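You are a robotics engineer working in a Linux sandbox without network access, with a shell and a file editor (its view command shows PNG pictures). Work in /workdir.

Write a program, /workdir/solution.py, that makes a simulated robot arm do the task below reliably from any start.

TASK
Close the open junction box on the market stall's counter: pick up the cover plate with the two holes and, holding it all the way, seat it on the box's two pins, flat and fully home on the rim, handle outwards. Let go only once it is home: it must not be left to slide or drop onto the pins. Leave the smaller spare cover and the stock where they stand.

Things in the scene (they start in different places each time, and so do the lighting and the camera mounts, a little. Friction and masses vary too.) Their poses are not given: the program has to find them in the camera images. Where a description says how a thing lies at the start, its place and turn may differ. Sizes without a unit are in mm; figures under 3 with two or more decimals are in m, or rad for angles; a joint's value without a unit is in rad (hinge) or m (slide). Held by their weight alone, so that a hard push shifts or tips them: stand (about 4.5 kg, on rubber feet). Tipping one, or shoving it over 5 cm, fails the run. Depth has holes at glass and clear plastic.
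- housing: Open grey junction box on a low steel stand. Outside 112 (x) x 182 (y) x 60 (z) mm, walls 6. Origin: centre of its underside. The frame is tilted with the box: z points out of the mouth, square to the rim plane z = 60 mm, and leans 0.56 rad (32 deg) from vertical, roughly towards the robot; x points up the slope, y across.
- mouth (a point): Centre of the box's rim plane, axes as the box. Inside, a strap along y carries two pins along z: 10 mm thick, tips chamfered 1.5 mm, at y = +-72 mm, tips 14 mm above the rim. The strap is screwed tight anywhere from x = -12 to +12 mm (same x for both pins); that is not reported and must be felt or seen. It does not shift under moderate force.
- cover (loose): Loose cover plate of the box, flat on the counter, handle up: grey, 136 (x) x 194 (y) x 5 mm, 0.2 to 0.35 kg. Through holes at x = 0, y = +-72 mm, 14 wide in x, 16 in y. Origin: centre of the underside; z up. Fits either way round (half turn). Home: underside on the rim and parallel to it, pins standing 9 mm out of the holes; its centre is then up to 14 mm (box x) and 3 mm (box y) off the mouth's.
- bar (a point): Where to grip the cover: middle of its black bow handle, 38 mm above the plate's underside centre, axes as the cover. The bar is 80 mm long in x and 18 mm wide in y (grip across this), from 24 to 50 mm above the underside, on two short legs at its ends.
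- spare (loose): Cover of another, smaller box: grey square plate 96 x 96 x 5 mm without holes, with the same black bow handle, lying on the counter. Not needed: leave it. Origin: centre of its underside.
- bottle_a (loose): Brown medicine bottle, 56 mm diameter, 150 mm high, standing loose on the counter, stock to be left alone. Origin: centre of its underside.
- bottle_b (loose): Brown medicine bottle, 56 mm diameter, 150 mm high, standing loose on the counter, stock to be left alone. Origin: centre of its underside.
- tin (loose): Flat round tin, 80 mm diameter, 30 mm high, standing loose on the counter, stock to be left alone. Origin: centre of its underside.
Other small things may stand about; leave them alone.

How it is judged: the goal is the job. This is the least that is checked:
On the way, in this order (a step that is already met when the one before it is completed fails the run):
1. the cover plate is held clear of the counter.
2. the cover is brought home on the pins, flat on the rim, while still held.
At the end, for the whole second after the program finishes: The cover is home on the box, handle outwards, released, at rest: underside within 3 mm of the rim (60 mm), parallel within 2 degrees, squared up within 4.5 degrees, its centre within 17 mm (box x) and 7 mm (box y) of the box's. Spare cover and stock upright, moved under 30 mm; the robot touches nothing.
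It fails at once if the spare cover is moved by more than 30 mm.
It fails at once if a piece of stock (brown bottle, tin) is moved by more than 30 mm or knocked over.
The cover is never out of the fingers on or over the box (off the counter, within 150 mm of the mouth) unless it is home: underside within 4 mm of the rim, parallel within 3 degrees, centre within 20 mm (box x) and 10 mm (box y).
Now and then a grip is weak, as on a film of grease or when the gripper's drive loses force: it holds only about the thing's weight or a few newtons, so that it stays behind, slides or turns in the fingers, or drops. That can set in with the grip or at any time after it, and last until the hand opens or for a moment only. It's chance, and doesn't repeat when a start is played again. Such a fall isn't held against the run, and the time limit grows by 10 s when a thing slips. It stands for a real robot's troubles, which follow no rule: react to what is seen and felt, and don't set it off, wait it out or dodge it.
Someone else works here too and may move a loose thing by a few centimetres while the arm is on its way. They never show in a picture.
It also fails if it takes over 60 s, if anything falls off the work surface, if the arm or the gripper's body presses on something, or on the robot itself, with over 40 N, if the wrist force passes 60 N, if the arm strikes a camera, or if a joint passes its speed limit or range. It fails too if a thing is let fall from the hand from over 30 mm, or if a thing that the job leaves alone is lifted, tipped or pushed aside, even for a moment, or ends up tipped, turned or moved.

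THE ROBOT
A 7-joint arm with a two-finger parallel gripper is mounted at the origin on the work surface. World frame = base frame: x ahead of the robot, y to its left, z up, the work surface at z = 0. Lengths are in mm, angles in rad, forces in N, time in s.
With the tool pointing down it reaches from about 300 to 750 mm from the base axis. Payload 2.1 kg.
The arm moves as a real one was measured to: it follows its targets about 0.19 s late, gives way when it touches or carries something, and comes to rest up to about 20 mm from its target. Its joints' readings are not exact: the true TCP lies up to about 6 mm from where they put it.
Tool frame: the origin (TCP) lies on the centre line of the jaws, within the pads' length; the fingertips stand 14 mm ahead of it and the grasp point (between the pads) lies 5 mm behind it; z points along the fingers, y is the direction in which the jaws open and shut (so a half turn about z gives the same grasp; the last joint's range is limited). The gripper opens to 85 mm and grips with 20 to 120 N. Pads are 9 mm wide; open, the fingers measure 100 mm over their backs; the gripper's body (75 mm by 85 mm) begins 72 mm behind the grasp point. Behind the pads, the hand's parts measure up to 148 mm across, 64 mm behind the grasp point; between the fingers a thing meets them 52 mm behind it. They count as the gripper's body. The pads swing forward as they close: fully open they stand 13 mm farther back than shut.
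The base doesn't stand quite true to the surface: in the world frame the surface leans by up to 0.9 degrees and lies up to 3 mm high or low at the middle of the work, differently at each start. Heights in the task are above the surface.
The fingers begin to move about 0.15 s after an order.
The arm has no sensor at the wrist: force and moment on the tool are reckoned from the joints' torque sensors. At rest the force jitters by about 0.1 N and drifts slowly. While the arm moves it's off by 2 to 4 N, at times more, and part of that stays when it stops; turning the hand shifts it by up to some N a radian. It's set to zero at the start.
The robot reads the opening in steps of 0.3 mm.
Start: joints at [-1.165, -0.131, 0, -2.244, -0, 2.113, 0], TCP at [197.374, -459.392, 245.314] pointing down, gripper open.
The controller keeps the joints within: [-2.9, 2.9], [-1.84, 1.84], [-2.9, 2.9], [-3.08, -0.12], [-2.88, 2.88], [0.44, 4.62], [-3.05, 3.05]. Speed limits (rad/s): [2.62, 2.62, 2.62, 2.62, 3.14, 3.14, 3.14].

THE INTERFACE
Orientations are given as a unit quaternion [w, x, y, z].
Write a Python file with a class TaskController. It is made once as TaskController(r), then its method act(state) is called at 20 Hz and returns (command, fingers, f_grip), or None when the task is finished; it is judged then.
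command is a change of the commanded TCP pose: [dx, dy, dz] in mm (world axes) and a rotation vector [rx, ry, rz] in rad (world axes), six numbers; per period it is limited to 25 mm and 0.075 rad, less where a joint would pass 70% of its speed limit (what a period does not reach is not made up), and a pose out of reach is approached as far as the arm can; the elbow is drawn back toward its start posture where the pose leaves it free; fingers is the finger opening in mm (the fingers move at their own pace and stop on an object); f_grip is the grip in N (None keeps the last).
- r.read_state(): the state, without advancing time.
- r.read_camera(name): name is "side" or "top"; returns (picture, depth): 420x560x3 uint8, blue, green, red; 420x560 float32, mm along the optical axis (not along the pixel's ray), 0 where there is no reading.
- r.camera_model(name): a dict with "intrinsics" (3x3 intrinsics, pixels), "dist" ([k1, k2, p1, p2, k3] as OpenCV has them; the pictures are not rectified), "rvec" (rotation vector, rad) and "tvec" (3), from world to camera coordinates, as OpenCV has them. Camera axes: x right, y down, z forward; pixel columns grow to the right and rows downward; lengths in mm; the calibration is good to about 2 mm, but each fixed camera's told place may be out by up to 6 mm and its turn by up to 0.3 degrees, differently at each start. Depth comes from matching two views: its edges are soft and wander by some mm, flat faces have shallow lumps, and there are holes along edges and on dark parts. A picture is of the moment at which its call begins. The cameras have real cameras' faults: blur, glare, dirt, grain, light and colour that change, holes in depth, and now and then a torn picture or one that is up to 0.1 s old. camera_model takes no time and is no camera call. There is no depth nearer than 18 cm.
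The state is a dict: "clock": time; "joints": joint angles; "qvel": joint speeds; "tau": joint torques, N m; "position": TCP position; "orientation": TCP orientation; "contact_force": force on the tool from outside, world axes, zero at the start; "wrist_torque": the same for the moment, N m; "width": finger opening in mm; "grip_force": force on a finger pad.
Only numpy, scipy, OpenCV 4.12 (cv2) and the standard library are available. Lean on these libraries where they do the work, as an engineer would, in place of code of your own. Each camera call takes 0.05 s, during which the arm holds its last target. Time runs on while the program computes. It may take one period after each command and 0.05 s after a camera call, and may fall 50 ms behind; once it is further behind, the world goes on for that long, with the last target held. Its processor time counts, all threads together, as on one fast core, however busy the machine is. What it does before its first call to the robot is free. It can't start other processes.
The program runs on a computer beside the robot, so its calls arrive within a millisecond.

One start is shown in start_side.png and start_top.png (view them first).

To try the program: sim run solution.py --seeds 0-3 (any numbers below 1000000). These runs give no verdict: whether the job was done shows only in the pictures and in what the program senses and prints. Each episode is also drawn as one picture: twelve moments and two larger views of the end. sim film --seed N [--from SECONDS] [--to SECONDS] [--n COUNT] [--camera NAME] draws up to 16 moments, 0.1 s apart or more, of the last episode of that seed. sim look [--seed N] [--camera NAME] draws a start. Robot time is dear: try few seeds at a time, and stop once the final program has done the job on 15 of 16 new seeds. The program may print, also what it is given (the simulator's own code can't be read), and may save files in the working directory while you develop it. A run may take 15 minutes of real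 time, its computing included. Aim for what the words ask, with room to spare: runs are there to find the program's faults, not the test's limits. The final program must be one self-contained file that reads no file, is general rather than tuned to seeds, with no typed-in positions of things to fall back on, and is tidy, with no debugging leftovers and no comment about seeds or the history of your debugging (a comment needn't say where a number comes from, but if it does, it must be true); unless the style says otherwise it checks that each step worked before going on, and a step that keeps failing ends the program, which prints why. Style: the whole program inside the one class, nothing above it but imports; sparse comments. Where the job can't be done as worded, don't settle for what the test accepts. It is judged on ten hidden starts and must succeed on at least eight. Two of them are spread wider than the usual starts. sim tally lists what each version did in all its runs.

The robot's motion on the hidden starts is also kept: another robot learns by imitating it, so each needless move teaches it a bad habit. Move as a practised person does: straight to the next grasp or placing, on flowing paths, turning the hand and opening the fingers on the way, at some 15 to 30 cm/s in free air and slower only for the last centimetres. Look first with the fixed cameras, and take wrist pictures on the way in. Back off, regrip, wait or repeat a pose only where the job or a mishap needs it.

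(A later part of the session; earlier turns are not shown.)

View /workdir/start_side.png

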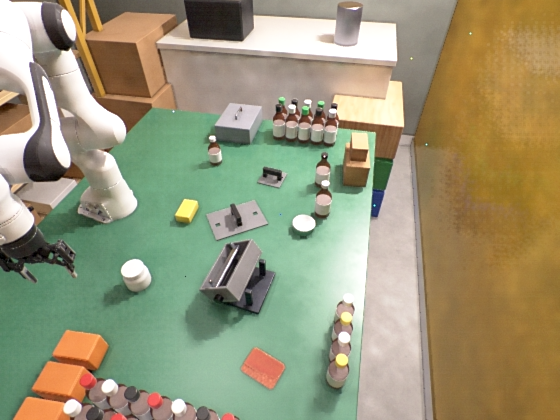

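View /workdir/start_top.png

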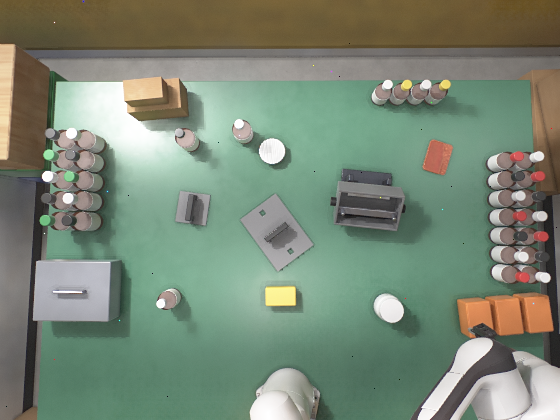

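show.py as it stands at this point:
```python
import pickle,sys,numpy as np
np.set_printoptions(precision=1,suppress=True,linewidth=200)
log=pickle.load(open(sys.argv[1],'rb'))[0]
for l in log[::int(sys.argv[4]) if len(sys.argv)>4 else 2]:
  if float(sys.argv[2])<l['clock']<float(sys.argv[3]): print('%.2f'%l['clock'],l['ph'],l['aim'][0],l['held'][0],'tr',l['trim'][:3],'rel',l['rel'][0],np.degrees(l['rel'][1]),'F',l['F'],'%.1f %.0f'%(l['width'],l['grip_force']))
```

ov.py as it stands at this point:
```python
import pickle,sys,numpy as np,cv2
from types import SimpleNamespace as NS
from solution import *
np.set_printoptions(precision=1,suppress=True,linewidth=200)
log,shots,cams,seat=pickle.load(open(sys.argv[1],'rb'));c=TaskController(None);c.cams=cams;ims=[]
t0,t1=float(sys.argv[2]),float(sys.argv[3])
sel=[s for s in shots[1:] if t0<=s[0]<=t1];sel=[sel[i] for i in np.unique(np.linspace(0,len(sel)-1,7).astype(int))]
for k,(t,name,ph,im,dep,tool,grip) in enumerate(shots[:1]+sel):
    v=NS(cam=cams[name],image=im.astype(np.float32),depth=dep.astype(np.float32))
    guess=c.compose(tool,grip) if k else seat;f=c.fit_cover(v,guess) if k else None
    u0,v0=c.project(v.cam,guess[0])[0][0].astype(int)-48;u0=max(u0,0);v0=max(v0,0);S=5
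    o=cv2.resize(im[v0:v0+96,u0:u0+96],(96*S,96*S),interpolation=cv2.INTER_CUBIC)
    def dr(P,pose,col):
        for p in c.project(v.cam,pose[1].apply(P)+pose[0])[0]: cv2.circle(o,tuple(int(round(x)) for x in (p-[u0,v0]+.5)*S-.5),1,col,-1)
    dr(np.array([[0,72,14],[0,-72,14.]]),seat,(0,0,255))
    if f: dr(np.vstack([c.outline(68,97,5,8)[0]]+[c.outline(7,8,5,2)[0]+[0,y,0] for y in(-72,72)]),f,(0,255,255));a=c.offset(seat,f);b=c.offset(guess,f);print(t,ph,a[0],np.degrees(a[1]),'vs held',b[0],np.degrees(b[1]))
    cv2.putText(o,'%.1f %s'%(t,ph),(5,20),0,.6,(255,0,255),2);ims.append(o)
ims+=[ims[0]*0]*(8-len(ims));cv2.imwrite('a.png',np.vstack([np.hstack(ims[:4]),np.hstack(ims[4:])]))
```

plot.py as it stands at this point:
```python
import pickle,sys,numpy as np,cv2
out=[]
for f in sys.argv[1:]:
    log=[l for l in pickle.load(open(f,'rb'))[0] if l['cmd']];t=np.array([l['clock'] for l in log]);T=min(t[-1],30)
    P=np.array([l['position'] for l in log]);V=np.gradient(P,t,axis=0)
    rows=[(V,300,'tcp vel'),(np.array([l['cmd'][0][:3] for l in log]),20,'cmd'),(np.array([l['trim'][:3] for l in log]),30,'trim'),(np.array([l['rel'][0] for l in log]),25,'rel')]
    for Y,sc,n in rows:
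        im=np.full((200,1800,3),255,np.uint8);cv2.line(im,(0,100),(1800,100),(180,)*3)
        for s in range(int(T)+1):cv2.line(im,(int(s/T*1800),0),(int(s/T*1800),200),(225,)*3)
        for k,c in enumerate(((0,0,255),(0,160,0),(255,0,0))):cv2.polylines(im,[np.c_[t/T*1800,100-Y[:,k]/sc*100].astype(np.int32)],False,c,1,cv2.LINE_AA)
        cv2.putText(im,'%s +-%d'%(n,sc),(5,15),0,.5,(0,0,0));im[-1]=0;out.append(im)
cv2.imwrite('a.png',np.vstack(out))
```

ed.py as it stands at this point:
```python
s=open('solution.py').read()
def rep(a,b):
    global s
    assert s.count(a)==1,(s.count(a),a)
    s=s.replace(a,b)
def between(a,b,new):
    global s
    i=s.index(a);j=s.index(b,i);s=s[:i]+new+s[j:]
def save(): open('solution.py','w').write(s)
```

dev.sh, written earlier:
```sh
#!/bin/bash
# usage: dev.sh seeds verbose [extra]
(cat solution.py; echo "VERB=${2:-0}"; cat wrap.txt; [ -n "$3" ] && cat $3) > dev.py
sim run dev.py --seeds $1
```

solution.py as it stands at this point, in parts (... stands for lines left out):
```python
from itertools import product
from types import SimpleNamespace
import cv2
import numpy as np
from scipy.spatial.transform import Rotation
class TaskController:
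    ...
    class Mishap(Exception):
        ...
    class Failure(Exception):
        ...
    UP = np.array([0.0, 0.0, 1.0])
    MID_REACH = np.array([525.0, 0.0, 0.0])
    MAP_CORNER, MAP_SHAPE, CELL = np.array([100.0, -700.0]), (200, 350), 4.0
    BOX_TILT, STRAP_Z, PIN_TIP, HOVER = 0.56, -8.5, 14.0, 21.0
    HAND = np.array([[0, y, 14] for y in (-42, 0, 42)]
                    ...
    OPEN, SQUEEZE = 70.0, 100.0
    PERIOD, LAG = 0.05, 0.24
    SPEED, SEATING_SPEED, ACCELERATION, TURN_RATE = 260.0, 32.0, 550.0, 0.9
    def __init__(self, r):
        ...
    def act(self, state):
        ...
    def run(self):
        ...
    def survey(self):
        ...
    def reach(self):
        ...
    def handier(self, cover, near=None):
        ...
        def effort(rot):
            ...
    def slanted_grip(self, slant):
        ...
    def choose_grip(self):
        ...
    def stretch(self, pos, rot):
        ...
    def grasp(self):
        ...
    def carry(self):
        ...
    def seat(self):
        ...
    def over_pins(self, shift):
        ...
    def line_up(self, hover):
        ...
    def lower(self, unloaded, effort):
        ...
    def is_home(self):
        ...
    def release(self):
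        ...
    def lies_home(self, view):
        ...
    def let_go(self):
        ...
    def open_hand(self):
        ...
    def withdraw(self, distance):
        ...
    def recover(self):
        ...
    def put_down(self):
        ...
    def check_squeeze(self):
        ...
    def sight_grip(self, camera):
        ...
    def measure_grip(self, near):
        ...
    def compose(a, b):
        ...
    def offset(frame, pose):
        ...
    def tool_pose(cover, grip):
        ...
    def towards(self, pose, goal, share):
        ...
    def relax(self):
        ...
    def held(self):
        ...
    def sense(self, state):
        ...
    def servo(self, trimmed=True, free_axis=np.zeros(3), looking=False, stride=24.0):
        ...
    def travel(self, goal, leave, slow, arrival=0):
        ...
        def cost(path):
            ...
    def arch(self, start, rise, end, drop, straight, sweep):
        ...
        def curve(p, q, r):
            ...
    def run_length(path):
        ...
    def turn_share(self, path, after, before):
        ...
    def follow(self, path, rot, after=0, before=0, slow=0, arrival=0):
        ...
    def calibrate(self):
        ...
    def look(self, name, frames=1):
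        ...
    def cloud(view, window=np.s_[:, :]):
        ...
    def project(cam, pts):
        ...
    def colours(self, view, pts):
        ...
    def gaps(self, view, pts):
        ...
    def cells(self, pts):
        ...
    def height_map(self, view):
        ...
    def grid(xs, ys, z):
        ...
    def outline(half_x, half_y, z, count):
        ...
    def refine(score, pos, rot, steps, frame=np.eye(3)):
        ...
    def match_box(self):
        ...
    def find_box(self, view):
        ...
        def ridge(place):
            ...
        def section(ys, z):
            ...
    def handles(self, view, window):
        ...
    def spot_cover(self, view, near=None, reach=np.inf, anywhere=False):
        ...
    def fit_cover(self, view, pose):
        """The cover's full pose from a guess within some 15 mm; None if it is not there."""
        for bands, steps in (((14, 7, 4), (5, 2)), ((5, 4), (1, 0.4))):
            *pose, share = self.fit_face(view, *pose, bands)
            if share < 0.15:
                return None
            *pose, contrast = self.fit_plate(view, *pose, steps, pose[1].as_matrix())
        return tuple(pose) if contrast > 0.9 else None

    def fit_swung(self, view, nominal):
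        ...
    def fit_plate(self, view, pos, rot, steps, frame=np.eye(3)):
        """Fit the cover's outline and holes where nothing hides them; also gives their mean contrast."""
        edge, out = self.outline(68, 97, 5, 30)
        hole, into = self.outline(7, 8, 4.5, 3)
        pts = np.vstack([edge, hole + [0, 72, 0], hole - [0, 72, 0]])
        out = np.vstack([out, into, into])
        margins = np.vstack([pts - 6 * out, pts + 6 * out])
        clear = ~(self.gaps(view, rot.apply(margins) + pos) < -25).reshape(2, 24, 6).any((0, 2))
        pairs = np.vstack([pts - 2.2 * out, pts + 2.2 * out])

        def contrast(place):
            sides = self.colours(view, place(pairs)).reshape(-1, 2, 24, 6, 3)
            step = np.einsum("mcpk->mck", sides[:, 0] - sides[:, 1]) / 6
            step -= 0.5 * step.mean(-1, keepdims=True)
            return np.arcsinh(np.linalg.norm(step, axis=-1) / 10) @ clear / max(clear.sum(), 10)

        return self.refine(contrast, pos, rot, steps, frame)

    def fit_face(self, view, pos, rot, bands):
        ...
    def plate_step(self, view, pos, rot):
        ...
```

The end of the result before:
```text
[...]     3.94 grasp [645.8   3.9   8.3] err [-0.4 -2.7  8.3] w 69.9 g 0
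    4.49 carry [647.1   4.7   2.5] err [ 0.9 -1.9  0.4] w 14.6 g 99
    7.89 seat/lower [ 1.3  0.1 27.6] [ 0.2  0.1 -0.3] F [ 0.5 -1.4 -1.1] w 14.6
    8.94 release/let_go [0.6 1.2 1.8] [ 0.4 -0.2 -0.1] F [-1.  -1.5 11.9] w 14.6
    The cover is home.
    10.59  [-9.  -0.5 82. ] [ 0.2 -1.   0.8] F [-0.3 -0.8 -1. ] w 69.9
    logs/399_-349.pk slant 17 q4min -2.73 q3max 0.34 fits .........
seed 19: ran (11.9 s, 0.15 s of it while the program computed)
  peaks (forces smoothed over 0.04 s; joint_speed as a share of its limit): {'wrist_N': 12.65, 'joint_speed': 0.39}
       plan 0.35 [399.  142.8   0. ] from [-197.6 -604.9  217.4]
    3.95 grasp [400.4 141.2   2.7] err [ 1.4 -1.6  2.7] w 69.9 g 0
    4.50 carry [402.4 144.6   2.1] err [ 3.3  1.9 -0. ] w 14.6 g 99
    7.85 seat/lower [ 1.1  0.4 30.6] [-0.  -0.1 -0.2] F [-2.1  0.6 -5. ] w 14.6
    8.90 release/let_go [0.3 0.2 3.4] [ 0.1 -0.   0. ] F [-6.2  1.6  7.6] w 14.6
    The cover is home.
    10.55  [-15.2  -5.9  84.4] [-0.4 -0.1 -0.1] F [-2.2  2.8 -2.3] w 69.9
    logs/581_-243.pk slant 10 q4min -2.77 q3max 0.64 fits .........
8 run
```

```bash
cd /workdir; python3 show.py logs/599_-279.pk 9 11.2 3; python3 ov.py logs/599_-279.pk 8.9 11.2; cp a.png b.png; python3 plot.py logs/588_-239.pk logs/573_-317.pk
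```

View /workdir/a.png

View /workdir/b.png

```text
9.10 carry [ 588.6 -273.8  122.1] [ 585.6 -270.3  131.1] tr [11.  -3.2  9.1] rel [ 1.2  1.7 32.9] [-0.1  0.1  0. ] F [-0.8 -0.3  0.9] 14.6 99
9.30 seat/line_up [ 589.5 -274.3  120.5] [ 586.9 -273.2  127.9] tr [10.4 -4.1  9.6] rel [ 1.6 -0.2 28.8] [-0.1  0.1 -0. ] F [-0.4 -1.   0.1] 14.6 99
9.50 seat/line_up [ 589.5 -274.3  120.5] [ 587.5 -272.9  120.7] tr [ 9.8 -4.4 11.1] rel [-1.9  0.3 22.5] [-0.   0.  -0.2] F [-1. -3. -1.] 14.6 99
9.70 seat/line_up [ 589.5 -274.3  120.5] [ 588.9 -273.8  120.8] tr [ 9.  -3.7  9. ] rel [-0.4  0.1 21.7] [ 0.   0.1 -0.2] F [-2.3 -2.  -0.5] 14.6 99
9.90 seat/line_up [ 589.5 -274.3  120.5] [ 590.2 -274.3  122. ] tr [ 8.6 -3.8  8.4] rel [ 1.4  0.4 22. ] [ 0.1 -0.2 -0.2] F [-2.4 -2.7 -0.5] 14.6 99
10.10 seat/line_up [ 589.5 -274.3  120.5] [ 591.7 -274.8  122.5] tr [ 7.6 -3.7  7.5] rel [ 3.   0.6 21.5] [-0.1 -0.1 -0.2] F [-3.1 -1.8 -0.9] 14.6 99
10.30 seat/line_up [ 589.5 -274.3  120.5] [ 592.1 -275.   122. ] tr [ 6.3 -3.3  7. ] rel [ 3.1  0.6 20.9] [ 0.2 -0.3  0.2] F [-2.7 -0.2 -1.8] 14.6 99
10.50 seat/line_up [ 589.5 -274.3  120.5] [ 591.6 -275.8  120.9] tr [ 5.1 -2.4  6.9] rel [ 2.4 -0.3 20. ] [ 0.2 -0.5  0.2] F [-2.3 -1.  -1.5] 14.6 99
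10.70 seat/line_up [ 589.5 -274.3  120.5] [ 591.7 -275.7  120.7] tr [ 3.5 -1.3  6.7] rel [ 2.3 -0.2 19.8] [ 0.1 -0.5  0.4] F [-2.3 -1.1 -0.6] 14.6 99
10.90 seat/line_up [ 589.5 -274.3  120.5] [ 591.9 -275.2  120.6] tr [ 1.6 -0.7  6.7] rel [ 2.3  0.3 19.8] [-0.1 -0.   0.4] F [-2.2 -2.8 -0.8] 14.6 99
11.10 seat/lower [ 591.7 -275.5  116.4] [ 590.6 -275.   119.3] tr [ 2.1 -0.4  6.7] rel [ 0.5 -0.1 19.3] [-0.   0.3  0.2] F [-2.5 -1.4 -0.8] 14.6 99
9.15 carry [-3.5  3.5 34.5] [-1.   1.7 -0.2] vs held [-4.   0.4  0.7] [-0.8  1.5 -0.4]
9.45 seat/line_up [-2.   0.5 25.1] [-0.4 -0.3 -0.3] vs held [-3.   0.4 -0.2] [-0.4 -0.4 -0.3]
9.85 seat/line_up [ 4.8  0.2 22.1] [ 0.3 -0.7  0.1] vs held [ 3.4 -0.  -0. ] [ 0.2 -0.6  0.3]
10.05 seat/line_up [ 4.   0.  21.9] [-0.3 -0.2 -0.2] vs held [ 3.  -0.4  0.2] [-0.4  0.  -0. ]
10.45 seat/line_up [ 3.  -0.1 20.1] [-0.  -0.7  0.2] vs held [ 0.4 -0.  -0.2] [-0.2 -0.4  0. ]
10.65 seat/line_up [ 2.  -0.2 19.6] [-0.4  0.2 -0. ] vs held [-0.4 -0.  -0.3] [-0.6  0.7 -0.3]
11.05 seat/line_up [ 1.9  0.3 19.9] [0.  0.5 0.3] vs held [ 0.  -0.   0.2] [ 0.2  0.5 -0. ]
```

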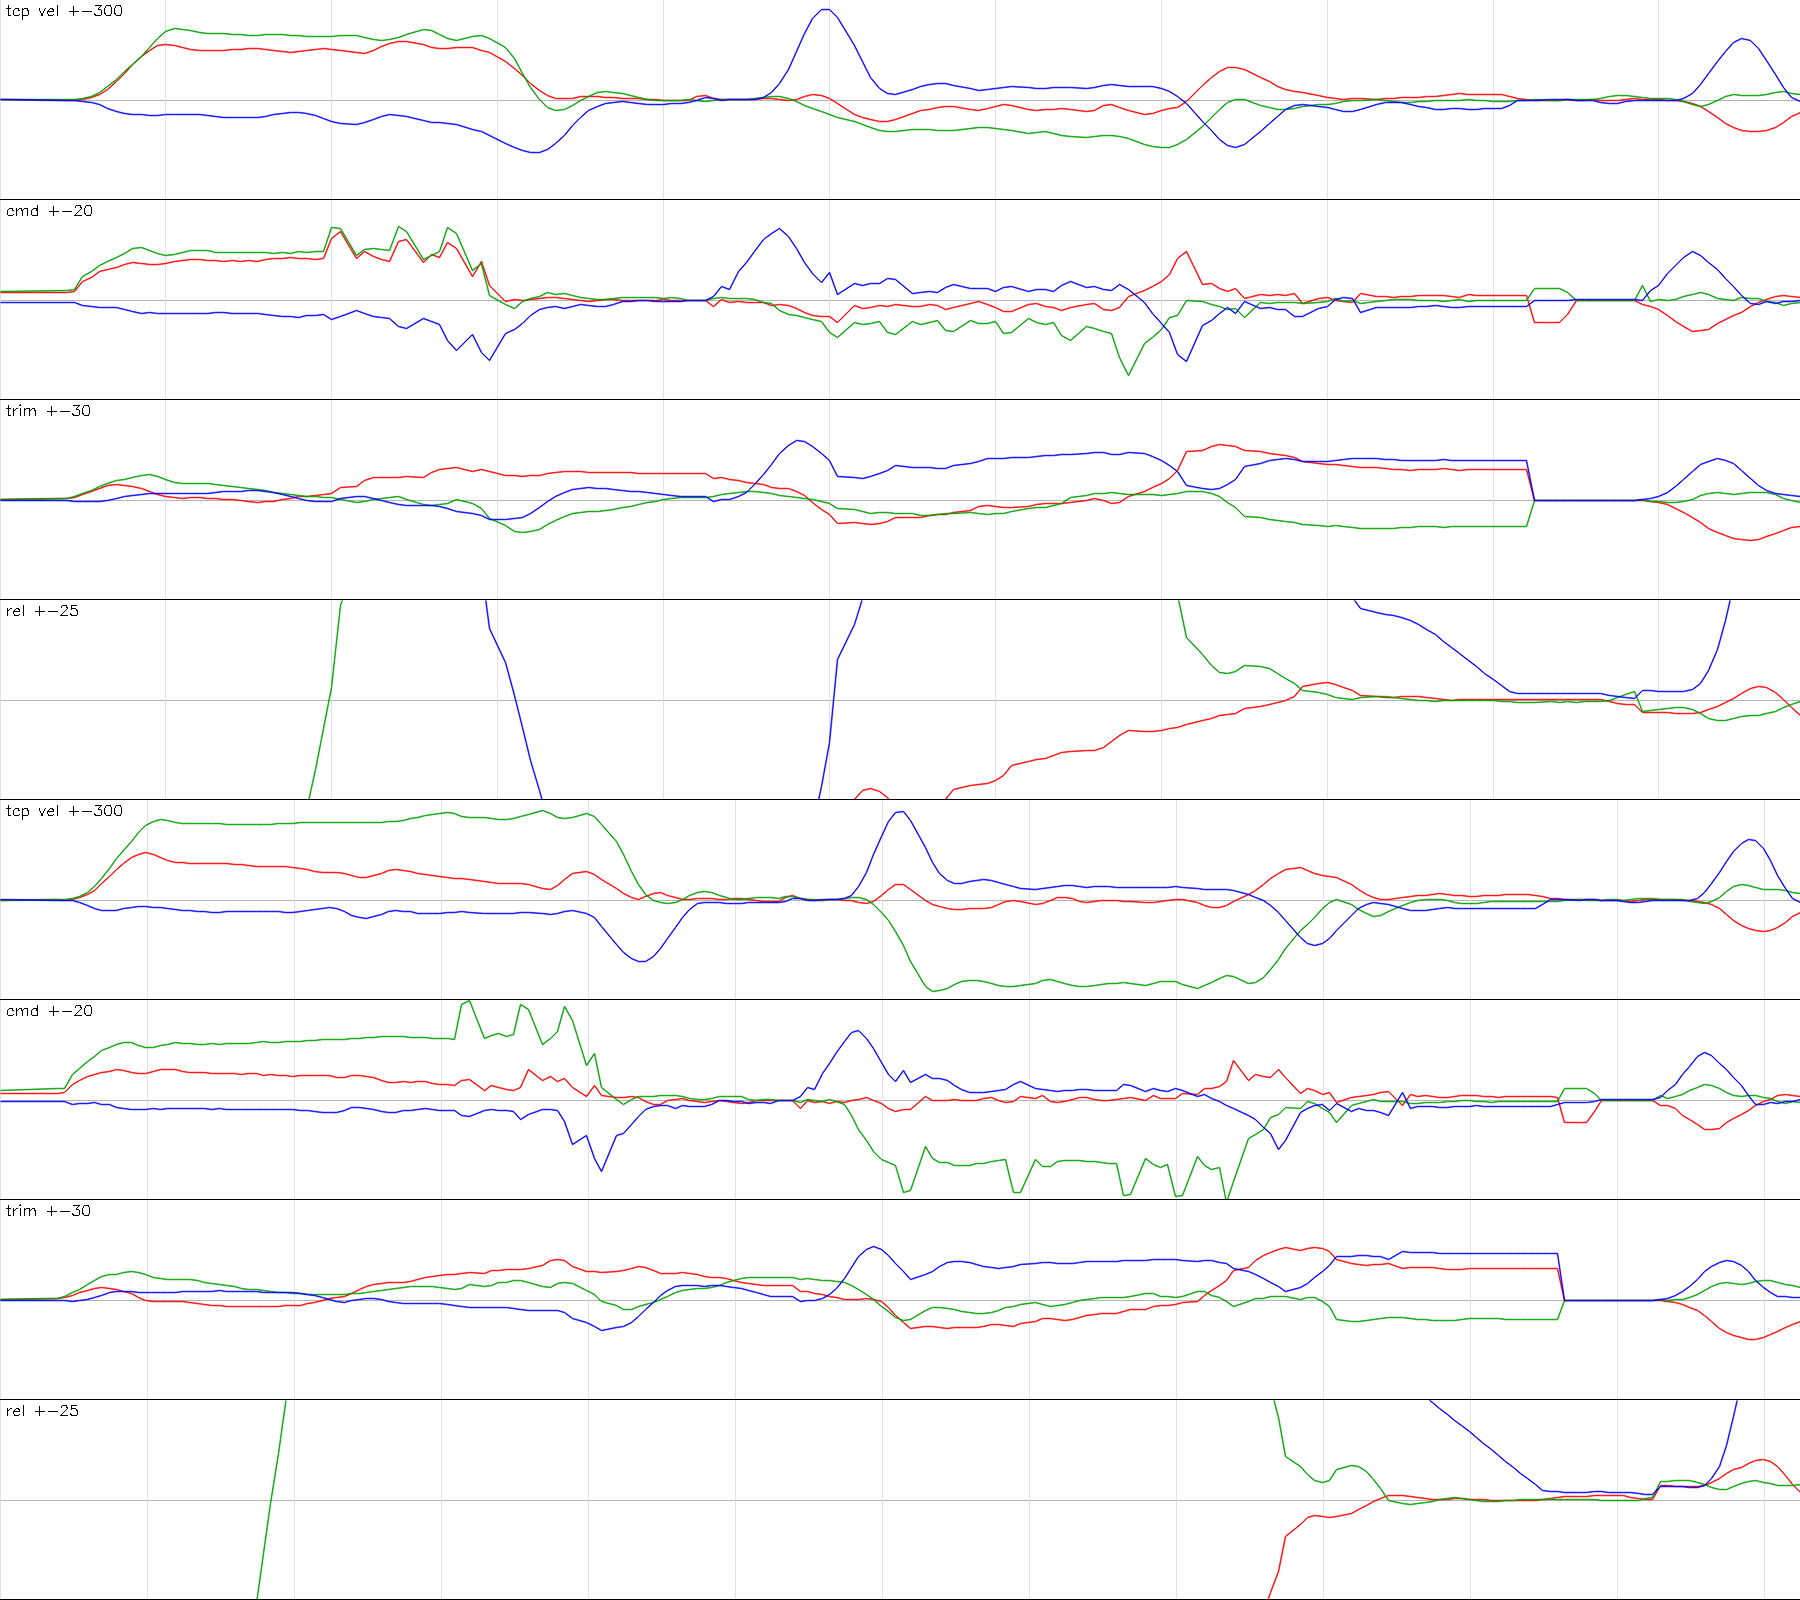

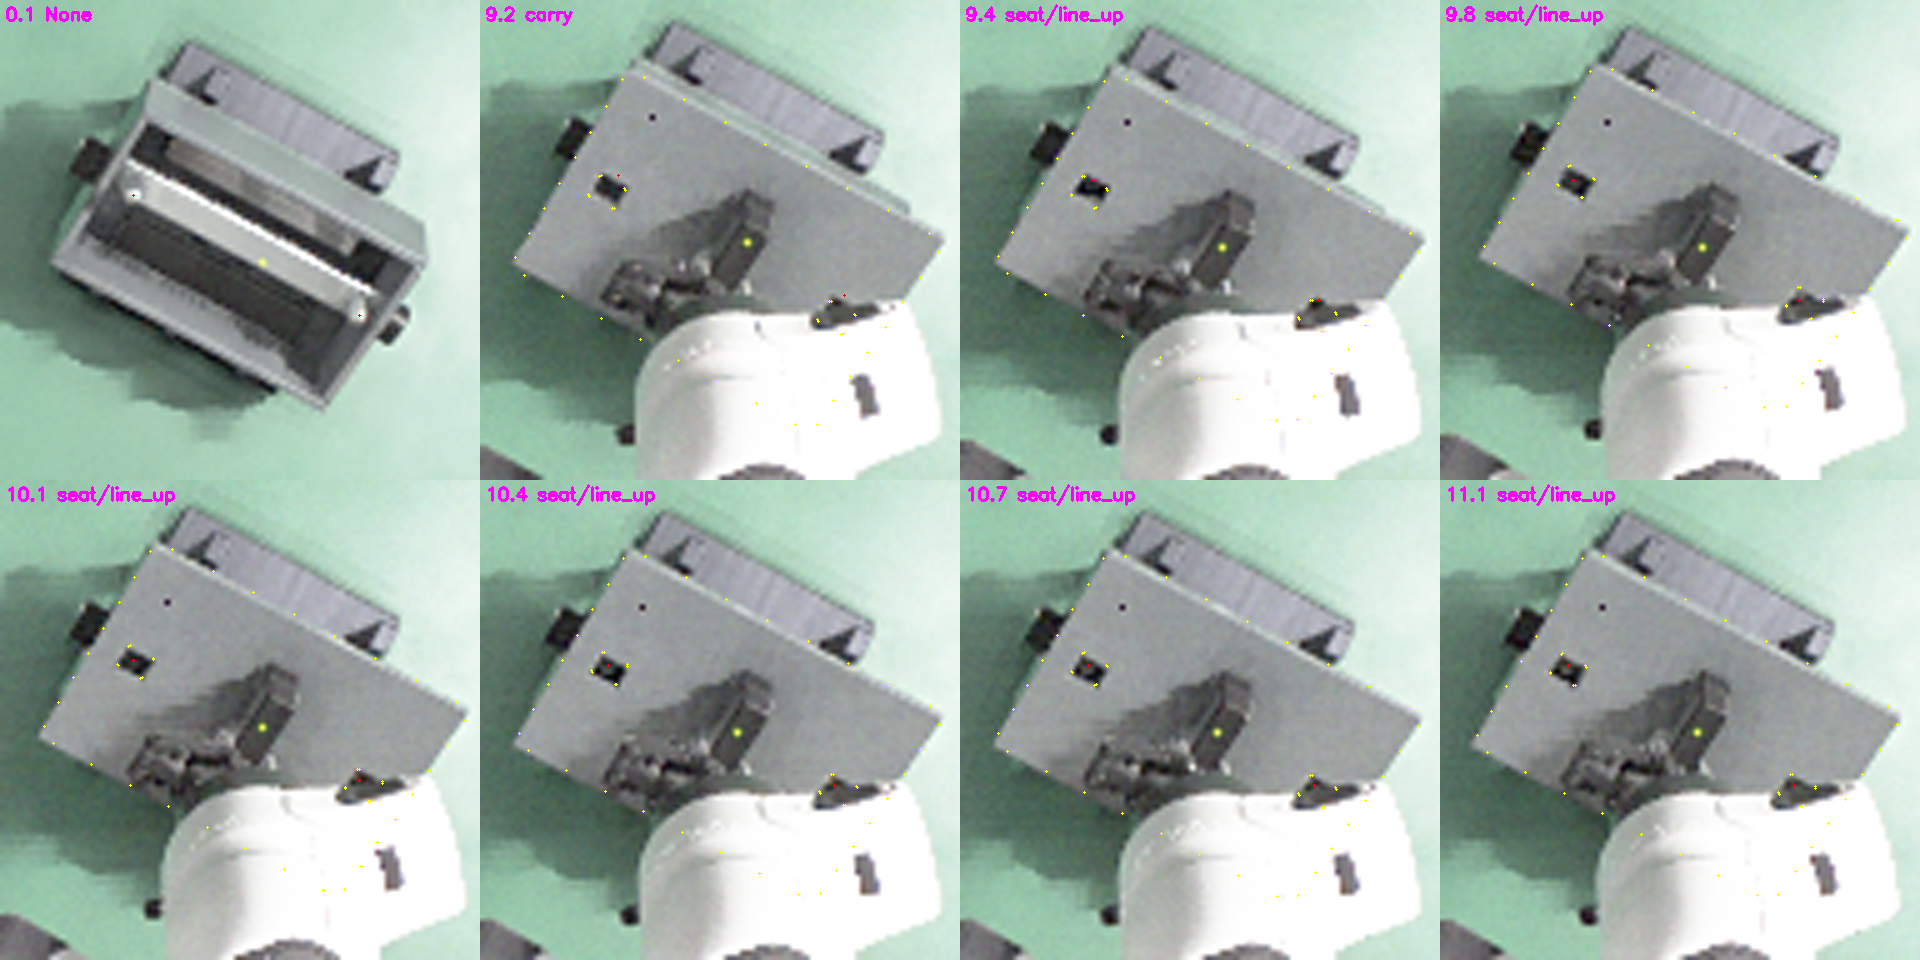

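```bash
cd /workdir; python3 - <<'E'
import ed
from ed import *
between("        edge, out = self.outline(68, 97, 5, 30)","        def contrast(place)",'''        edge, out = self.outline(68, 97, 5, 30)
        hole, into = self.outline(7, 8, 5, 3)
        pts = np.vstack([edge, hole + [0, 72, 0], hole - [0, 72, 0]])
        out = np.vstack([out, into, into])
        # Where the plate's side shows, its top or its bottom may make the edge: take the middle.
        facing = np.r_[out[:120], -out[120:]] @ rot.inv().apply(view.cam.eye - pos) > 0
        pts[facing, 2] = self.ZS
        margins = np.vstack([pts - 6 * out, pts + 6 * out])
        clear = ~(self.gaps(view, rot.apply(margins) + pos) < -25).reshape(2, 24, 6).any((0, 2))
        weights = clear * np.repeat([1, self.WH], [20, 4])
        pairs = np.vstack([pts - self.DD * out, pts + self.DD * out])

''')
rep("@ clear / max(clear.sum(), 10)","@ weights / max(weights.sum(), 12)")
save()
E
cat > var.py <<'E'
import pickle,glob,numpy as np,cv2,itertools
from types import SimpleNamespace as NS
from solution import *
np.set_printoptions(precision=1,suppress=True,linewidth=220)
R=[]
for f in sorted(glob.glob('logs/*')):
    L=pickle.load(open(f,'rb'))
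    if len(L)<4 or '483_' in f:continue
    log,shots,cams,seat=L;c=TaskController(None)
    S=[(NS(cam=cams[n],image=im.astype(np.float32),depth=dep.astype(np.float32)),c.compose(tool,grip),tool,ph) for t,n,ph,im,dep,tool,grip in shots if n=='top' and ph and ('seat' in ph or ph=='carry') and np.linalg.norm(c.offset(seat,c.compose(tool,grip))[0])<110][-10:]
    R.append((f,S,seat))
for ZS,WH,DD in [(5,1,2.2),(2.5,1,2.2),(2.5,2.5,2.2),(2.5,2.5,3.2),(3.5,2.5,3.2),(2.5,4,3.2),(2.5,2.5,4.2)]:
    c.ZS,c.WH,c.DD=ZS,WH,DD;o=[];dev=[];mean=[]
    for f,S,seat in R:
        G=[c.fit_cover(v,g) for v,g,t,ph in S];g0=c.offset(S[-1][2],S[-1][1])[0];B=S[-1][1][1].inv()*S[-1][2][1]
        X=np.array([B.apply(c.offset(s[2],g)[0]-g0) for g,s in zip(G,S) if g]);d=X-np.median(X,0);dev+=list(d);o.append(abs(d[:,0]).max());mean.append(np.median(X[:,0]))
    dev=np.array(dev);print(ZS,WH,DD,len(dev),'rms',np.sqrt((dev**2).mean(0)).round(2).tolist(),np.array(o),'shift %.1f'%np.mean(mean))
E
python3 var.py
```

```text
5 1 2.2 115 rms [1.1, 0.45, 1.2] [1.7 4.4 1.1 1.2 0.8 0.6 2.2 0.4 0.6 0.4 0.6 0.7 0.7 2.7 0.5 4.4 1.4 3.6 3.6 2.9] shift 0.1
2.5 1 2.2 115 rms [1.59, 0.46, 1.19] [ 2.1  4.8  1.1  1.2  2.3  0.5  2.1  0.4  0.3  0.4 12.8  0.7  0.6  2.5  0.4  4.   1.   3.2  3.4  2.6] shift -0.8
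2.5 2.5 2.2 115 rms [1.5, 0.46, 1.2] [ 2.3  4.4  1.   1.2  2.2  0.4  2.   0.4  0.3  0.4 12.6  0.7  0.7  1.9  0.6  4.   1.   1.5  3.   2.4] shift -0.9
2.5 2.5 3.2 115 rms [1.54, 0.55, 1.2] [ 1.5  4.2  0.6  1.1  1.1  0.3  2.3  0.6  0.4  0.  12.6  0.7  0.6  1.7  0.6  4.4  0.9  1.9  3.8  3.2] shift -0.7
3.5 2.5 3.2 115 rms [1.6, 0.53, 1.2] [ 1.8  4.8  0.9  1.2  1.3  0.3  2.1  0.6  0.6  0.4 12.8  0.7  0.7  1.9  0.7  4.6  1.2  2.   3.6  3.5] shift -0.4
2.5 4 3.2 115 rms [1.03, 0.54, 1.2] [1.5 4.2 0.8 1.3 1.  0.3 2.1 0.6 0.4 0.4 3.6 0.7 0.7 1.6 0.6 4.4 0.9 1.9 3.4 3.2] shift -0.8
2.5 2.5 4.2 115 rms [1.56, 0.83, 1.21] [1.1 4.5 1.  1.8 1.5 0.7 2.2 1.  1.  0.4 7.  0.2 1.5 2.8 2.4 5.6 1.1 3.5 4.  5.6] shift -0.6
```

```bash
cd /workdir; sed -i 's/((14, 7, 4), (5, 2))/((14, 7, 4), (4, 2))/' solution.py; sed -i 's/in \[(5,1,2.2).*/in [(3.5,3,2.8),(2.5,3,2.8)]:/' var.py; python3 var.py; sed -i 's/self.ZS/3/; s/self.WH/3/; s/self.DD/2.8/g; s/0.56, -8.5,/0.56, -10.0,/' solution.py; python3 t.py | grep -v '^ '
cat > inj.txt <<'E'
_B2=TaskController
class TaskController(_B2):
    mode=None
    def survey(s):
        super().survey();s.mode=MODES[int(s.seat_pose[0][0])%len(MODES)] if not isinstance(MODES,dict) else min(MODES.items(),key=lambda kv:abs(kv[0]-s.seat_pose[0][0]))[1];s.fired=0;print('MODE',s.mode)
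        if s.mode=='pins': s.seat_pose=s.compose(s.seat_pose,(np.array([6.5,0,0]),Rotation.identity()))
    def act(s,st):
        o=super().act(st)
        if o is None or s.mode is None: return o
        ph=s.ph or '';z=s.held()[0][2];rel=s.offset(s.seat_pose,s.held())[0]
        go={'stay':ph=='carry','dropbox':'seat' in ph,'dropmid':ph=='carry' and np.linalg.norm(rel)<330}.get(s.mode)
        if go and s.fired==0: s.fired=1
        if 1<=s.fired<9:
            s.fired+=1;o=(o[0],30.,20.)
        return o
    def check_squeeze(s):
        if s.mode=='putdown' and not s.fired and np.linalg.norm(s.offset(s.seat_pose,s.held())[0])<120: s.fired=99;raise s.Mishap('fake')
        if not 1<=s.fired<12: super().check_squeeze()
        if 9<=s.fired<12 and s.state['width']<10: s.fired=99
E
(echo "MODES={404:'stay',615:'dropbox',532:'pins',492:'putdown',363:'dropmid'}"; cat inj.txt) > x.txt; ./dev.sh 6-9 0 x.txt | grep -vE "let_go/open|drawn|0.00 reach|printed"; ./dev.sh 11-11 0 x.txt | grep -vE "let_go/open|drawn|0.00 reach|printed"
```

```text
3.5 3 2.8 115 rms [1.0, 0.52, 1.2] [1.6 4.6 0.9 1.2 1.3 0.3 1.9 0.3 0.6 0.4 3.2 0.7 0.8 1.9 0.5 4.  1.  1.4 3.6 3.1] shift -0.5
2.5 3 2.8 115 rms [0.87, 0.48, 1.2] [1.5 0.6 0.8 1.3 1.1 0.5 2.1 0.4 0.4 0.4 3.2 1.1 0.6 1.9 0.5 3.9 0.8 1.2 3.4 3. ] shift -0.8
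0 [499.  434.9   0. ] [ 572.  -375.4  104. ] 0.31 [ 0.2 -0.2] [ 0.2 -0.2] [ 0.2 -0.2] 0.016 [ 0.2 -0.2] [ 0.2 -0.2] [ 0.2 -0.2] 0.018
1 [464.8 329.5   0. ] [ 409.9 -386.7   98.5] 0.19 [0.  0.4] [0.  0.4] [0.  0.4] 0.017 [0.1 0.2] [0.1 0.2] [0.1 0.2] 0.018
2 [528.2 347.6   0. ] [ 390.2 -208.3  101.7] 0.18 [-0.1  0.3] [-0.1  0.3] [-0.1  0.3] 0.015 [-0.1  0.2] [-0.1  0.2] [-0.1  0.2] 0.017
3 [486.1 424.4   0. ] [ 535.8 -205.   100.6] 0.19 [-0.2 -0. ] [-0.2 -0. ] [-0.2 -0. ] 0.016 [0.4 0.4] [0.4 0.4] [0.4 0.4] 0.018
4 [525.7 347.7   0. ] [ 595.1 -188.2   99.2] 0.18 [ 0.  -0.6] [ 0.  -0.6] [ 0.  -0.6] 0.015 [-0.4 -0.1] [-0.4 -0.1] [-0.4 -0.1] 0.017
5 [546.9  43.3   0. ] [ 482.9 -353.7   96. ] 0.18 [0.1 0.4] [0.1 0.4] [0.1 0.4] 0.016 [-1.4  1.9] [-1.4  1.9] [-1.4  1.9] 0.018
6 [449.5 316.1   0. ] [ 615.1 -259.5   93.1] 0.18 [-0.1 -0.4] [-0.1 -0.4] [-0.1 -0.4] 0.015 [-0.1  0.1] [-0.1  0.1] [-0.1  0.1] 0.016
7 [505.6 126.4   0. ] [ 403.9 -230.5   96.2] 0.18 [ 0. -0.] [ 0. -0.] [ 0. -0.] 0.019 [ 0.5 -0.5] [ 0.5 -0.5] [ 0.5 -0.5] 0.017
8 [544.3 -14.8   0. ] [ 531.7 -246.5  102. ] 0.19 [0.5 0. ] [0.5 0. ] [0.5 0. ] 0.016 [-0.1 -0.3] [-0.1 -0.3] [-0.1 -0.3] 0.017
9 [500.8 327.9   0. ] [ 530.4 -247.6   95.7] 0.19 [ 0.  -0.1] [ 0.  -0.1] [ 0.  -0.1] 0.016 [-0.4  0.4] [-0.4  0.4] [-0.4  0.4] 0.019
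10 [646.  143.1   0. ] [ 492.1 -264.9  103.8] 0.19 [-0.3 -0.3] [-0.3 -0.3] [-0.3 -0.3] 0.02 [-0.7 -0.1] [-0.7 -0.1] [-0.7 -0.1] 0.018
11 [579. 121.   0.] [ 363.5 -340.5   93.4] 0.19 [-0.1 -0.3] [-0.1 -0.3] [-0.1 -0.3] 0.016 [-0.3  0.2] [-0.3  0.2] [-0.3  0.2] 0.018
seed 6: ran (16.57 s, 0.23 s of it while the program computed)
  peaks (forces smoothed over 0.04 s; joint_speed as a share of its limit): {'wrist_N': 14.74, 'joint_speed': 0.34}
    MODE stay
       plan 0.34 [506.  126.1   0. ] from [-305.6 -596.9  209.5]
    4.04 grasp [506.5 122.7   7.3] err [ 0.5 -3.5  7.3] w 69.9 g 0
    4.59 carry [508.  123.8   1.7] err [ 2.  -2.3 -0.4] w 15.0 g 99
    5.3 s: the cover has slipped out of the fingers
    5.29 recover/let_go [510.7 111.9  65.7] err [0. 0. 0.] w 9.0 g 0
    5.99 recover/withdraw [492.7  98.2  76.5] err [ 0.1 -0.  -1.8] w 50.8 g 0
       plan 7.24 [508.  129.3   0. ] from [-20.9 -30.  163.9]
    7.04 reach [487.1  99.3 163.9] err [-3.7 -1.9  1.2] w 69.9 g 0
    8.64 grasp [510.9 129.6  12.2] err [ 2.9  0.3 12.2] w 69.9 g 0
    9.29 carry [508.7 129.    1.5] err [ 0.7 -0.3 -0.6] w 15.0 g 98
    12.34 seat/lower [ 1.2  1.3 26.4] [-0.1  0.2  0.2] F [-2.9 -3.5  0.7] w 15.0
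    13.49 release/let_go [0.1 0.2 0.3] [ 0.3 -0.  -0. ] F [-6.  -1.6 13.9] w 15.0
    14.14 release/withdraw [-2.7 -5.   0.2] [ 0.2  0.4 -0.1] F [-1.6 -2.3  0.3] w 51.2
    The cover is home.
    15.14  [-4.8 -3.  78.4] [ 0.4 -0.2 -0.2] F [-1.5 -1.1  1.7] w 69.9
    logs/403_-230.pk slant 21 q4min -2.80 q3max 0.41 fits ........
seed 7: ran (20.35 s, 0.2 s of it while the program computed)
  peaks (forces smoothed over 0.04 s; joint_speed as a share of its limit): {'wrist_N': 11.7, 'joint_speed': 0.35}
    MODE dropbox
       plan 0.34 [449.4 316.3   0. ] from [-248.7 -776.6  218.3]
    4.64 grasp [451.2 313.3   6.2] err [ 1.7 -2.9  6.2] w 69.9 g 0
    5.19 carry [451.5 316.1   2.7] err [ 2.  -0.1  0.6] w 14.6 g 99
    8.94 seat/lower [ 0.7  0.5 27.5] [ 0.1 -0.2  0. ] F [-3.5  0.3 -2.2] w 14.6
    9.14 seat/line_up [-0.   0.1 21.2] [ 0.1 -0.1  0.1] F [-3.6  1.4  0.8] w 20.5
    9.7 s: the cover has slipped out of the fingers
    9.69 recover/let_go [ 610.3 -255.6  113.7] err [0. 0. 0.] w 9.0 g 0
    10.44 recover/withdraw [ 604.6 -254.3  111.5] err [ 0.8 -0.4 -1.4] w 50.8 g 0
       plan 11.54 [ 471.  -195.9    0. ] from [ 99.8 -41.  161.2]
    11.34 reach [ 570.7 -236.9  161.2] err [-2.9  1.7  2.6] w 69.9 g 0
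    13.19 grasp [ 475.5 -197.5    8.7] err [ 4.5 -1.6  8.7] w 69.9 g 0
    13.74 carry [ 472.3 -196.1    2.7] err [ 1.3 -0.2  0.7] w 14.6 g 100
    15.99 seat/lower [ 1.3  0.1 25.4] [0.2 0.1 0.2] F [-1.7  0.4 -1.4] w 14.6
    17.29 release/let_go [ 0.4  0.4 -0.2] [ 0.  -0.1 -0. ] F [-5.1 -1.3  7.3] w 14.6
    17.94 release/withdraw [-1.6 -1.2  0.8] [-0.2 -0.1  0.1] F [-2.9  0.2  0.8] w 50.5
    The cover is home.
    18.94  [-6.5 -1.1 79.5] [-0.1 -0.   0.2] F [-2.2 -1.2 -0.9] w 69.9
    logs/615_-259.pk slant 8 q4min -2.61 q3max 0.49 fits .......x.xxxxx.......
seed 8: ran (59.43 s, 0.53 s of it while the program computed)
  peaks (forces smoothed over 0.04 s; joint_speed as a share of its limit): {'wrist_N': 11.4, 'joint_speed': 0.35}; upsets: ['cover was moved 16 mm at 2.5 s']
    MODE pins
       plan 0.34 [544.5 -14.7   0. ] from [-345.9 -451.4  207.1]
       plan 2.69 [553.2  -1.1   0. ] from [-56.9 -78.2  94. ]
    3.79 grasp [552.8  -3.5   7. ] err [-0.4 -2.4  7. ] w 69.9 g 0
    4.34 carry [555.4  -2.9   2.6] err [ 2.1 -1.8  0.5] w 14.6 g 99
    7.19 seat/line_up [ 2.1  1.2 28.1] [0. 0. 0.] F [ 1.1  1.  -4.1] w 14.6
    7.24 seat/lower [ 1.7  0.9 26. ] [0. 0. 0.] F [ 1.6  1.  -5.1] w 14.6
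    8.04 seat/line_up [ 1.  -0.4 13. ] [ 0.1 -0.2 -0. ] F [0.6 2.2 7. ] w 14.6
    9.19 seat/lower [ 1.  -0.9 19.2] [-0.2 -0.2  0. ] F [ 1.9  1.  -5. ] w 14.6
    11.54 seat/line_up [-0.1 -0.3 13.6] [-0.   0.1  0.1] F [ 1.7  1.5 -3. ] w 14.6
    12.44 seat/lower [ 4.1 -1.1 18.4] [-0.  -0.1  0. ] F [ 1.2  1.  -3.6] w 14.6
    14.19 seat/line_up [ 4.9 -0.1 13.1] [0. 0. 0.] F [ 0.6  3.6 -3.8] w 14.6
    15.09 seat/lower [-3.3 -0.5 18.4] [-0.2 -0.4 -0.3] F [ 1.4  0.6 -4.6] w 14.6
    17.64 release/let_go [-5.8  1.  -0.6] [0.3 0.7 0.1] F [-1.7  3.7  2. ] w 14.6
    18.29 release/withdraw [-5.2  1.4  1.7] [-0.2  0.5  0.3] F [ 3.3  2.4 -2.7] w 50.5
    19.4 s: the cover did not stay home
    19.29 recover/let_go [ 488.7 -235.9  167.8] err [0. 0. 0.] w 69.9 g 0
    19.69 recover/withdraw [ 488.5 -235.9  167.3] err [ 0.5 -0.1 -0.8] w 69.9 g 0
       plan 20.24 [ 529.6 -246.3   99.5] from [-42.3   9.4  73.9]
    20.14 reach [ 487.3 -236.9  173.5] err [2.9 0.1 0.6] w 69.9 g 0
    21.29 grasp [ 527.3 -249.1  102.2] err [-2.3 -2.8  2.7] w 69.9 g 0
    21.84 carry [ 531.6 -246.5  103.1] err [ 3.1 -0.3  2. ] w 14.6 g 99
    23.74 seat/lower [ 0.9 -1.3 27.9] [-0.3  0.2 -0.4] F [ 0.5  1.4 -3.2] w 14.6
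    24.84 seat/line_up [ 1.2 -0.2 12.5] [ 0.1 -0.2 -0. ] F [-0.5  2.1  4.5] w 14.6
    25.99 seat/lower [ 1.1  1.3 18.8] [-0.1 -0.   0.3] F [ 0.7  0.8 -3.1] w 14.6
    28.64 seat/line_up [-0.3 -1.  13.3] [-0.  0. -0.] F [ 1.   1.9 -2.5] w 14.6
    29.54 seat/lower [ 4.9  0.7 18.2] [-0.  -0.   0.3] F [ 0.8  0.5 -3.9] w 14.6
    31.04 seat/line_up [ 4.1 -0.5 13.1] [-0.1  0.  -0.4] F [ 0.6  1.4 -4.7] w 14.6
    31.94 seat/lower [-4.1  0.2 18.2] [ 0.   0.1 -0.1] F [ 1.1  0.3 -6.1] w 14.6
    35.04 seat/line_up [-4.5  0.3 12.5] [ 0.1  0.1 -0. ] F [ 1.1  1.  -3.4] w 14.6
    36.40 seat/lower [ 1.3  6.2 20.3] [-0.   0.2 -0.2] F [ 1.8  1.5 -5.4] w 14.6
    39.85 seat/line_up [ 0.   5.  13.6] [ 0. -0.  0.] F [-0.4  1.4 -3.5] w 14.6
    40.90 seat/lower [ 1.1 -5.2 18.4] [-0.  -0.3 -0. ] F [ 2.3  2.1 -3.9] w 14.6
    43.55 seat/line_up [ 0.7 -5.  13.3] [ 0.  -0.1  0.1] F [ 1.4  1.4 -3.7] w 14.6
    44.88 seat/lower [ 9.7  0.6 20.6] [-0.1  0.1  0.2] F [ 1.3  2.2 -4.3] w 14.6
    46.13 seat/line_up [ 7.6  0.5 17.6] [0.1 0.  0. ] F [ 1.5  1.4 -4.1] w 14.6
    46.88 seat/lower [-6.2 -0.2 18.7] [ 0.1 -0.1  0.1] F [ 1.6  3.3 -4.3] w 14.6
    51.23 release/let_go [-7.8  0.  -1. ] [-0.2  0.1  0.3] F [-1.6  1.9  8.4] w 14.6
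    51.93 release/withdraw [-5.2  0.9  0.3] [-0.3 -0.5  0.3] F [ 2.8  1.9 -0.4] w 50.5
    53.1 s: the cover did not stay home
    52.93 recover/let_go [ 487.9 -236.7  166. ] err [0. 0. 0.] w 69.9 g 0
    53.33 recover/withdraw [ 487.6 -237.   165.4] err [ 0.5 -0.1 -0.8] w 69.9 g 0
       plan 53.88 [ 529.6 -246.3   99.6] from [-43.4   7.9  72. ]
    53.78 reach [ 486.2 -238.4  171.6] err [ 2.  -0.4  0.2] w 69.9 g 0
    54.98 grasp [ 528.3 -249.1  101.2] err [-1.3 -2.8  1.6] w 69.9 g 0
    55.53 carry [ 532.  -246.8  103.1] err [ 3.4 -0.6  1.9] w 14.6 g 99
    57.43 seat/lower [ 0.6 -0.1 27.1] [-0.1  0.5 -0.5] F [ 2.6  1.  -6.8] w 14.3
    logs/537_-247.pk slant 12 q4min -2.56 q3max 0.36 fits ..........................x..x..................................................x.......
seed 9: ran (22.56 s, 0.21 s of it while the program computed)
  peaks (forces smoothed over 0.04 s; joint_speed as a share of its limit): {'wrist_N': 11.38, 'joint_speed': 0.37}; upsets: ['cover was moved 22 mm at 3.1 s']
    MODE putdown
       plan 0.34 [645.8 143.2   0. ] from [-447.6 -610.6  205.7]
       plan 3.39 [626.8 132.2   0. ] from [-32.1 -55.8  91.2]
    4.44 grasp [627.5 128.7   6.5] err [ 0.7 -3.5  6.5] w 69.9 g 0
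    4.99 carry [628.6 131.4   2.3] err [ 1.8 -0.8  0.2] w 14.6 g 99
    7.0 s: fake
    7.04 recover/put_down [ 465.1 -176.9  178.4] err [ 1.  -0.2 -1.8] w 14.6 g 99
    10.69 recover/let_go [648.2 144.6  -0.1] err [ 0. -0.  0.] w 14.6 g 100
    11.29 recover/withdraw [645.2 138.8   1.6] err [-0.  -0.  -1.8] w 50.5 g 0
       plan 12.54 [648.  147.4   0. ] from [-5.5 -9.2 90.2]
    12.34 reach [642.5 138.2  90.2] err [-2.6 -1.3 -5.3] w 69.9 g 0
    14.14 grasp [648.5 147.2  10.9] err [ 0.5 -0.2 10.9] w 69.9 g 0
    14.74 carry [648.4 147.2   2.3] err [ 0.4 -0.1  0.2] w 14.6 g 99
    18.09 seat/line_up [ 2.6  2.4 27. ] [ 0.   0.1 -0.1] F [-2.7  1.3 -1.8] w 14.6
    18.24 seat/lower [ 1.1  1.  21.7] [ 0.   0.1 -0.1] F [-2.8  1.3 -1.9] w 14.6
    19.49 release/let_go [ 0.7 -0.7  1. ] [ 0.2 -0.3 -0.2] F [-3.1  2.2  7.7] w 14.6
    20.14 release/withdraw [-7.2 -9.8  3.8] [0.2 0.1 1. ] F [-2.2  1.5 -1.6] w 50.5
    The cover is home.
    21.14  [-9.2 -5.5 81.7] [ 0.4 -0.2  1. ] F [-3.5  1.6 -3.3] w 69.9
    logs/491_-264.pk slant 14 q4min -2.60 q3max 0.39 fits ...................
4 run
seed 11: ran (17.51 s, 0.26 s of it while the program computed)
  peaks (forces smoothed over 0.04 s; joint_speed as a share of its limit): {'wrist_N': 13.9, 'joint_speed': 0.45}
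    MODE dropmid
       plan 0.36 [579.1 120.7   0. ] from [-376.7 -591.   210.8]
    4.16 grasp [578.9 117.7   7.7] err [-0.3 -3.1  7.7] w 69.9 g 0
    4.71 carry [580.9 118.4   2.1] err [ 1.8 -2.3 -0. ] w 14.3 g 99
    7.0 s: the cover has slipped out of the fingers
    6.96 recover/let_go [ 358.4 -228.9  176.5] err [0. 0. 0.] w 9.0 g 0
    7.71 recover/withdraw [ 355.8 -232.3  174.5] err [ 0.4 -0.3 -0.8] w 50.8 g 0
       plan 8.26 [ 418.2 -130.3    0. ] from [ -64.5 -100.9  180.8]
    8.16 reach [ 353.7 -231.3  180.8] err [ 0.3 -4.3  0.3] w 69.9 g 0
    10.01 grasp [ 420.1 -132.1   10.4] err [ 1.8 -1.8 10.4] w 69.9 g 0
    10.61 carry [ 417.7 -129.6    2.3] err [-0.6  0.7  0.2] w 14.3 g 99
    13.41 seat/lower [ 1.8  0.6 28.4] [-0.1  0.2 -0.1] F [-1.3  0.3 -2.1] w 14.3
    14.41 release/let_go [0.8 2.1 0.9] [ 0.4 -0.1 -0.1] F [-3.2  1.1 14.5] w 14.3
    15.11 release/withdraw [-5.9  3.1  3.2] [ 0.  -0.3 -0.3] F [1.4 0.3 2.9] w 50.1
    The cover is home.
    16.11  [-9.   5.5 81.9] [ 0.2 -0.9 -0.3] F [ 1.5 -0.1 -0. ] w 69.9
    logs/363_-340.pk slant 19 q4min -2.79 q3max 0.40 fits ..xxxx......x..
1 run
```

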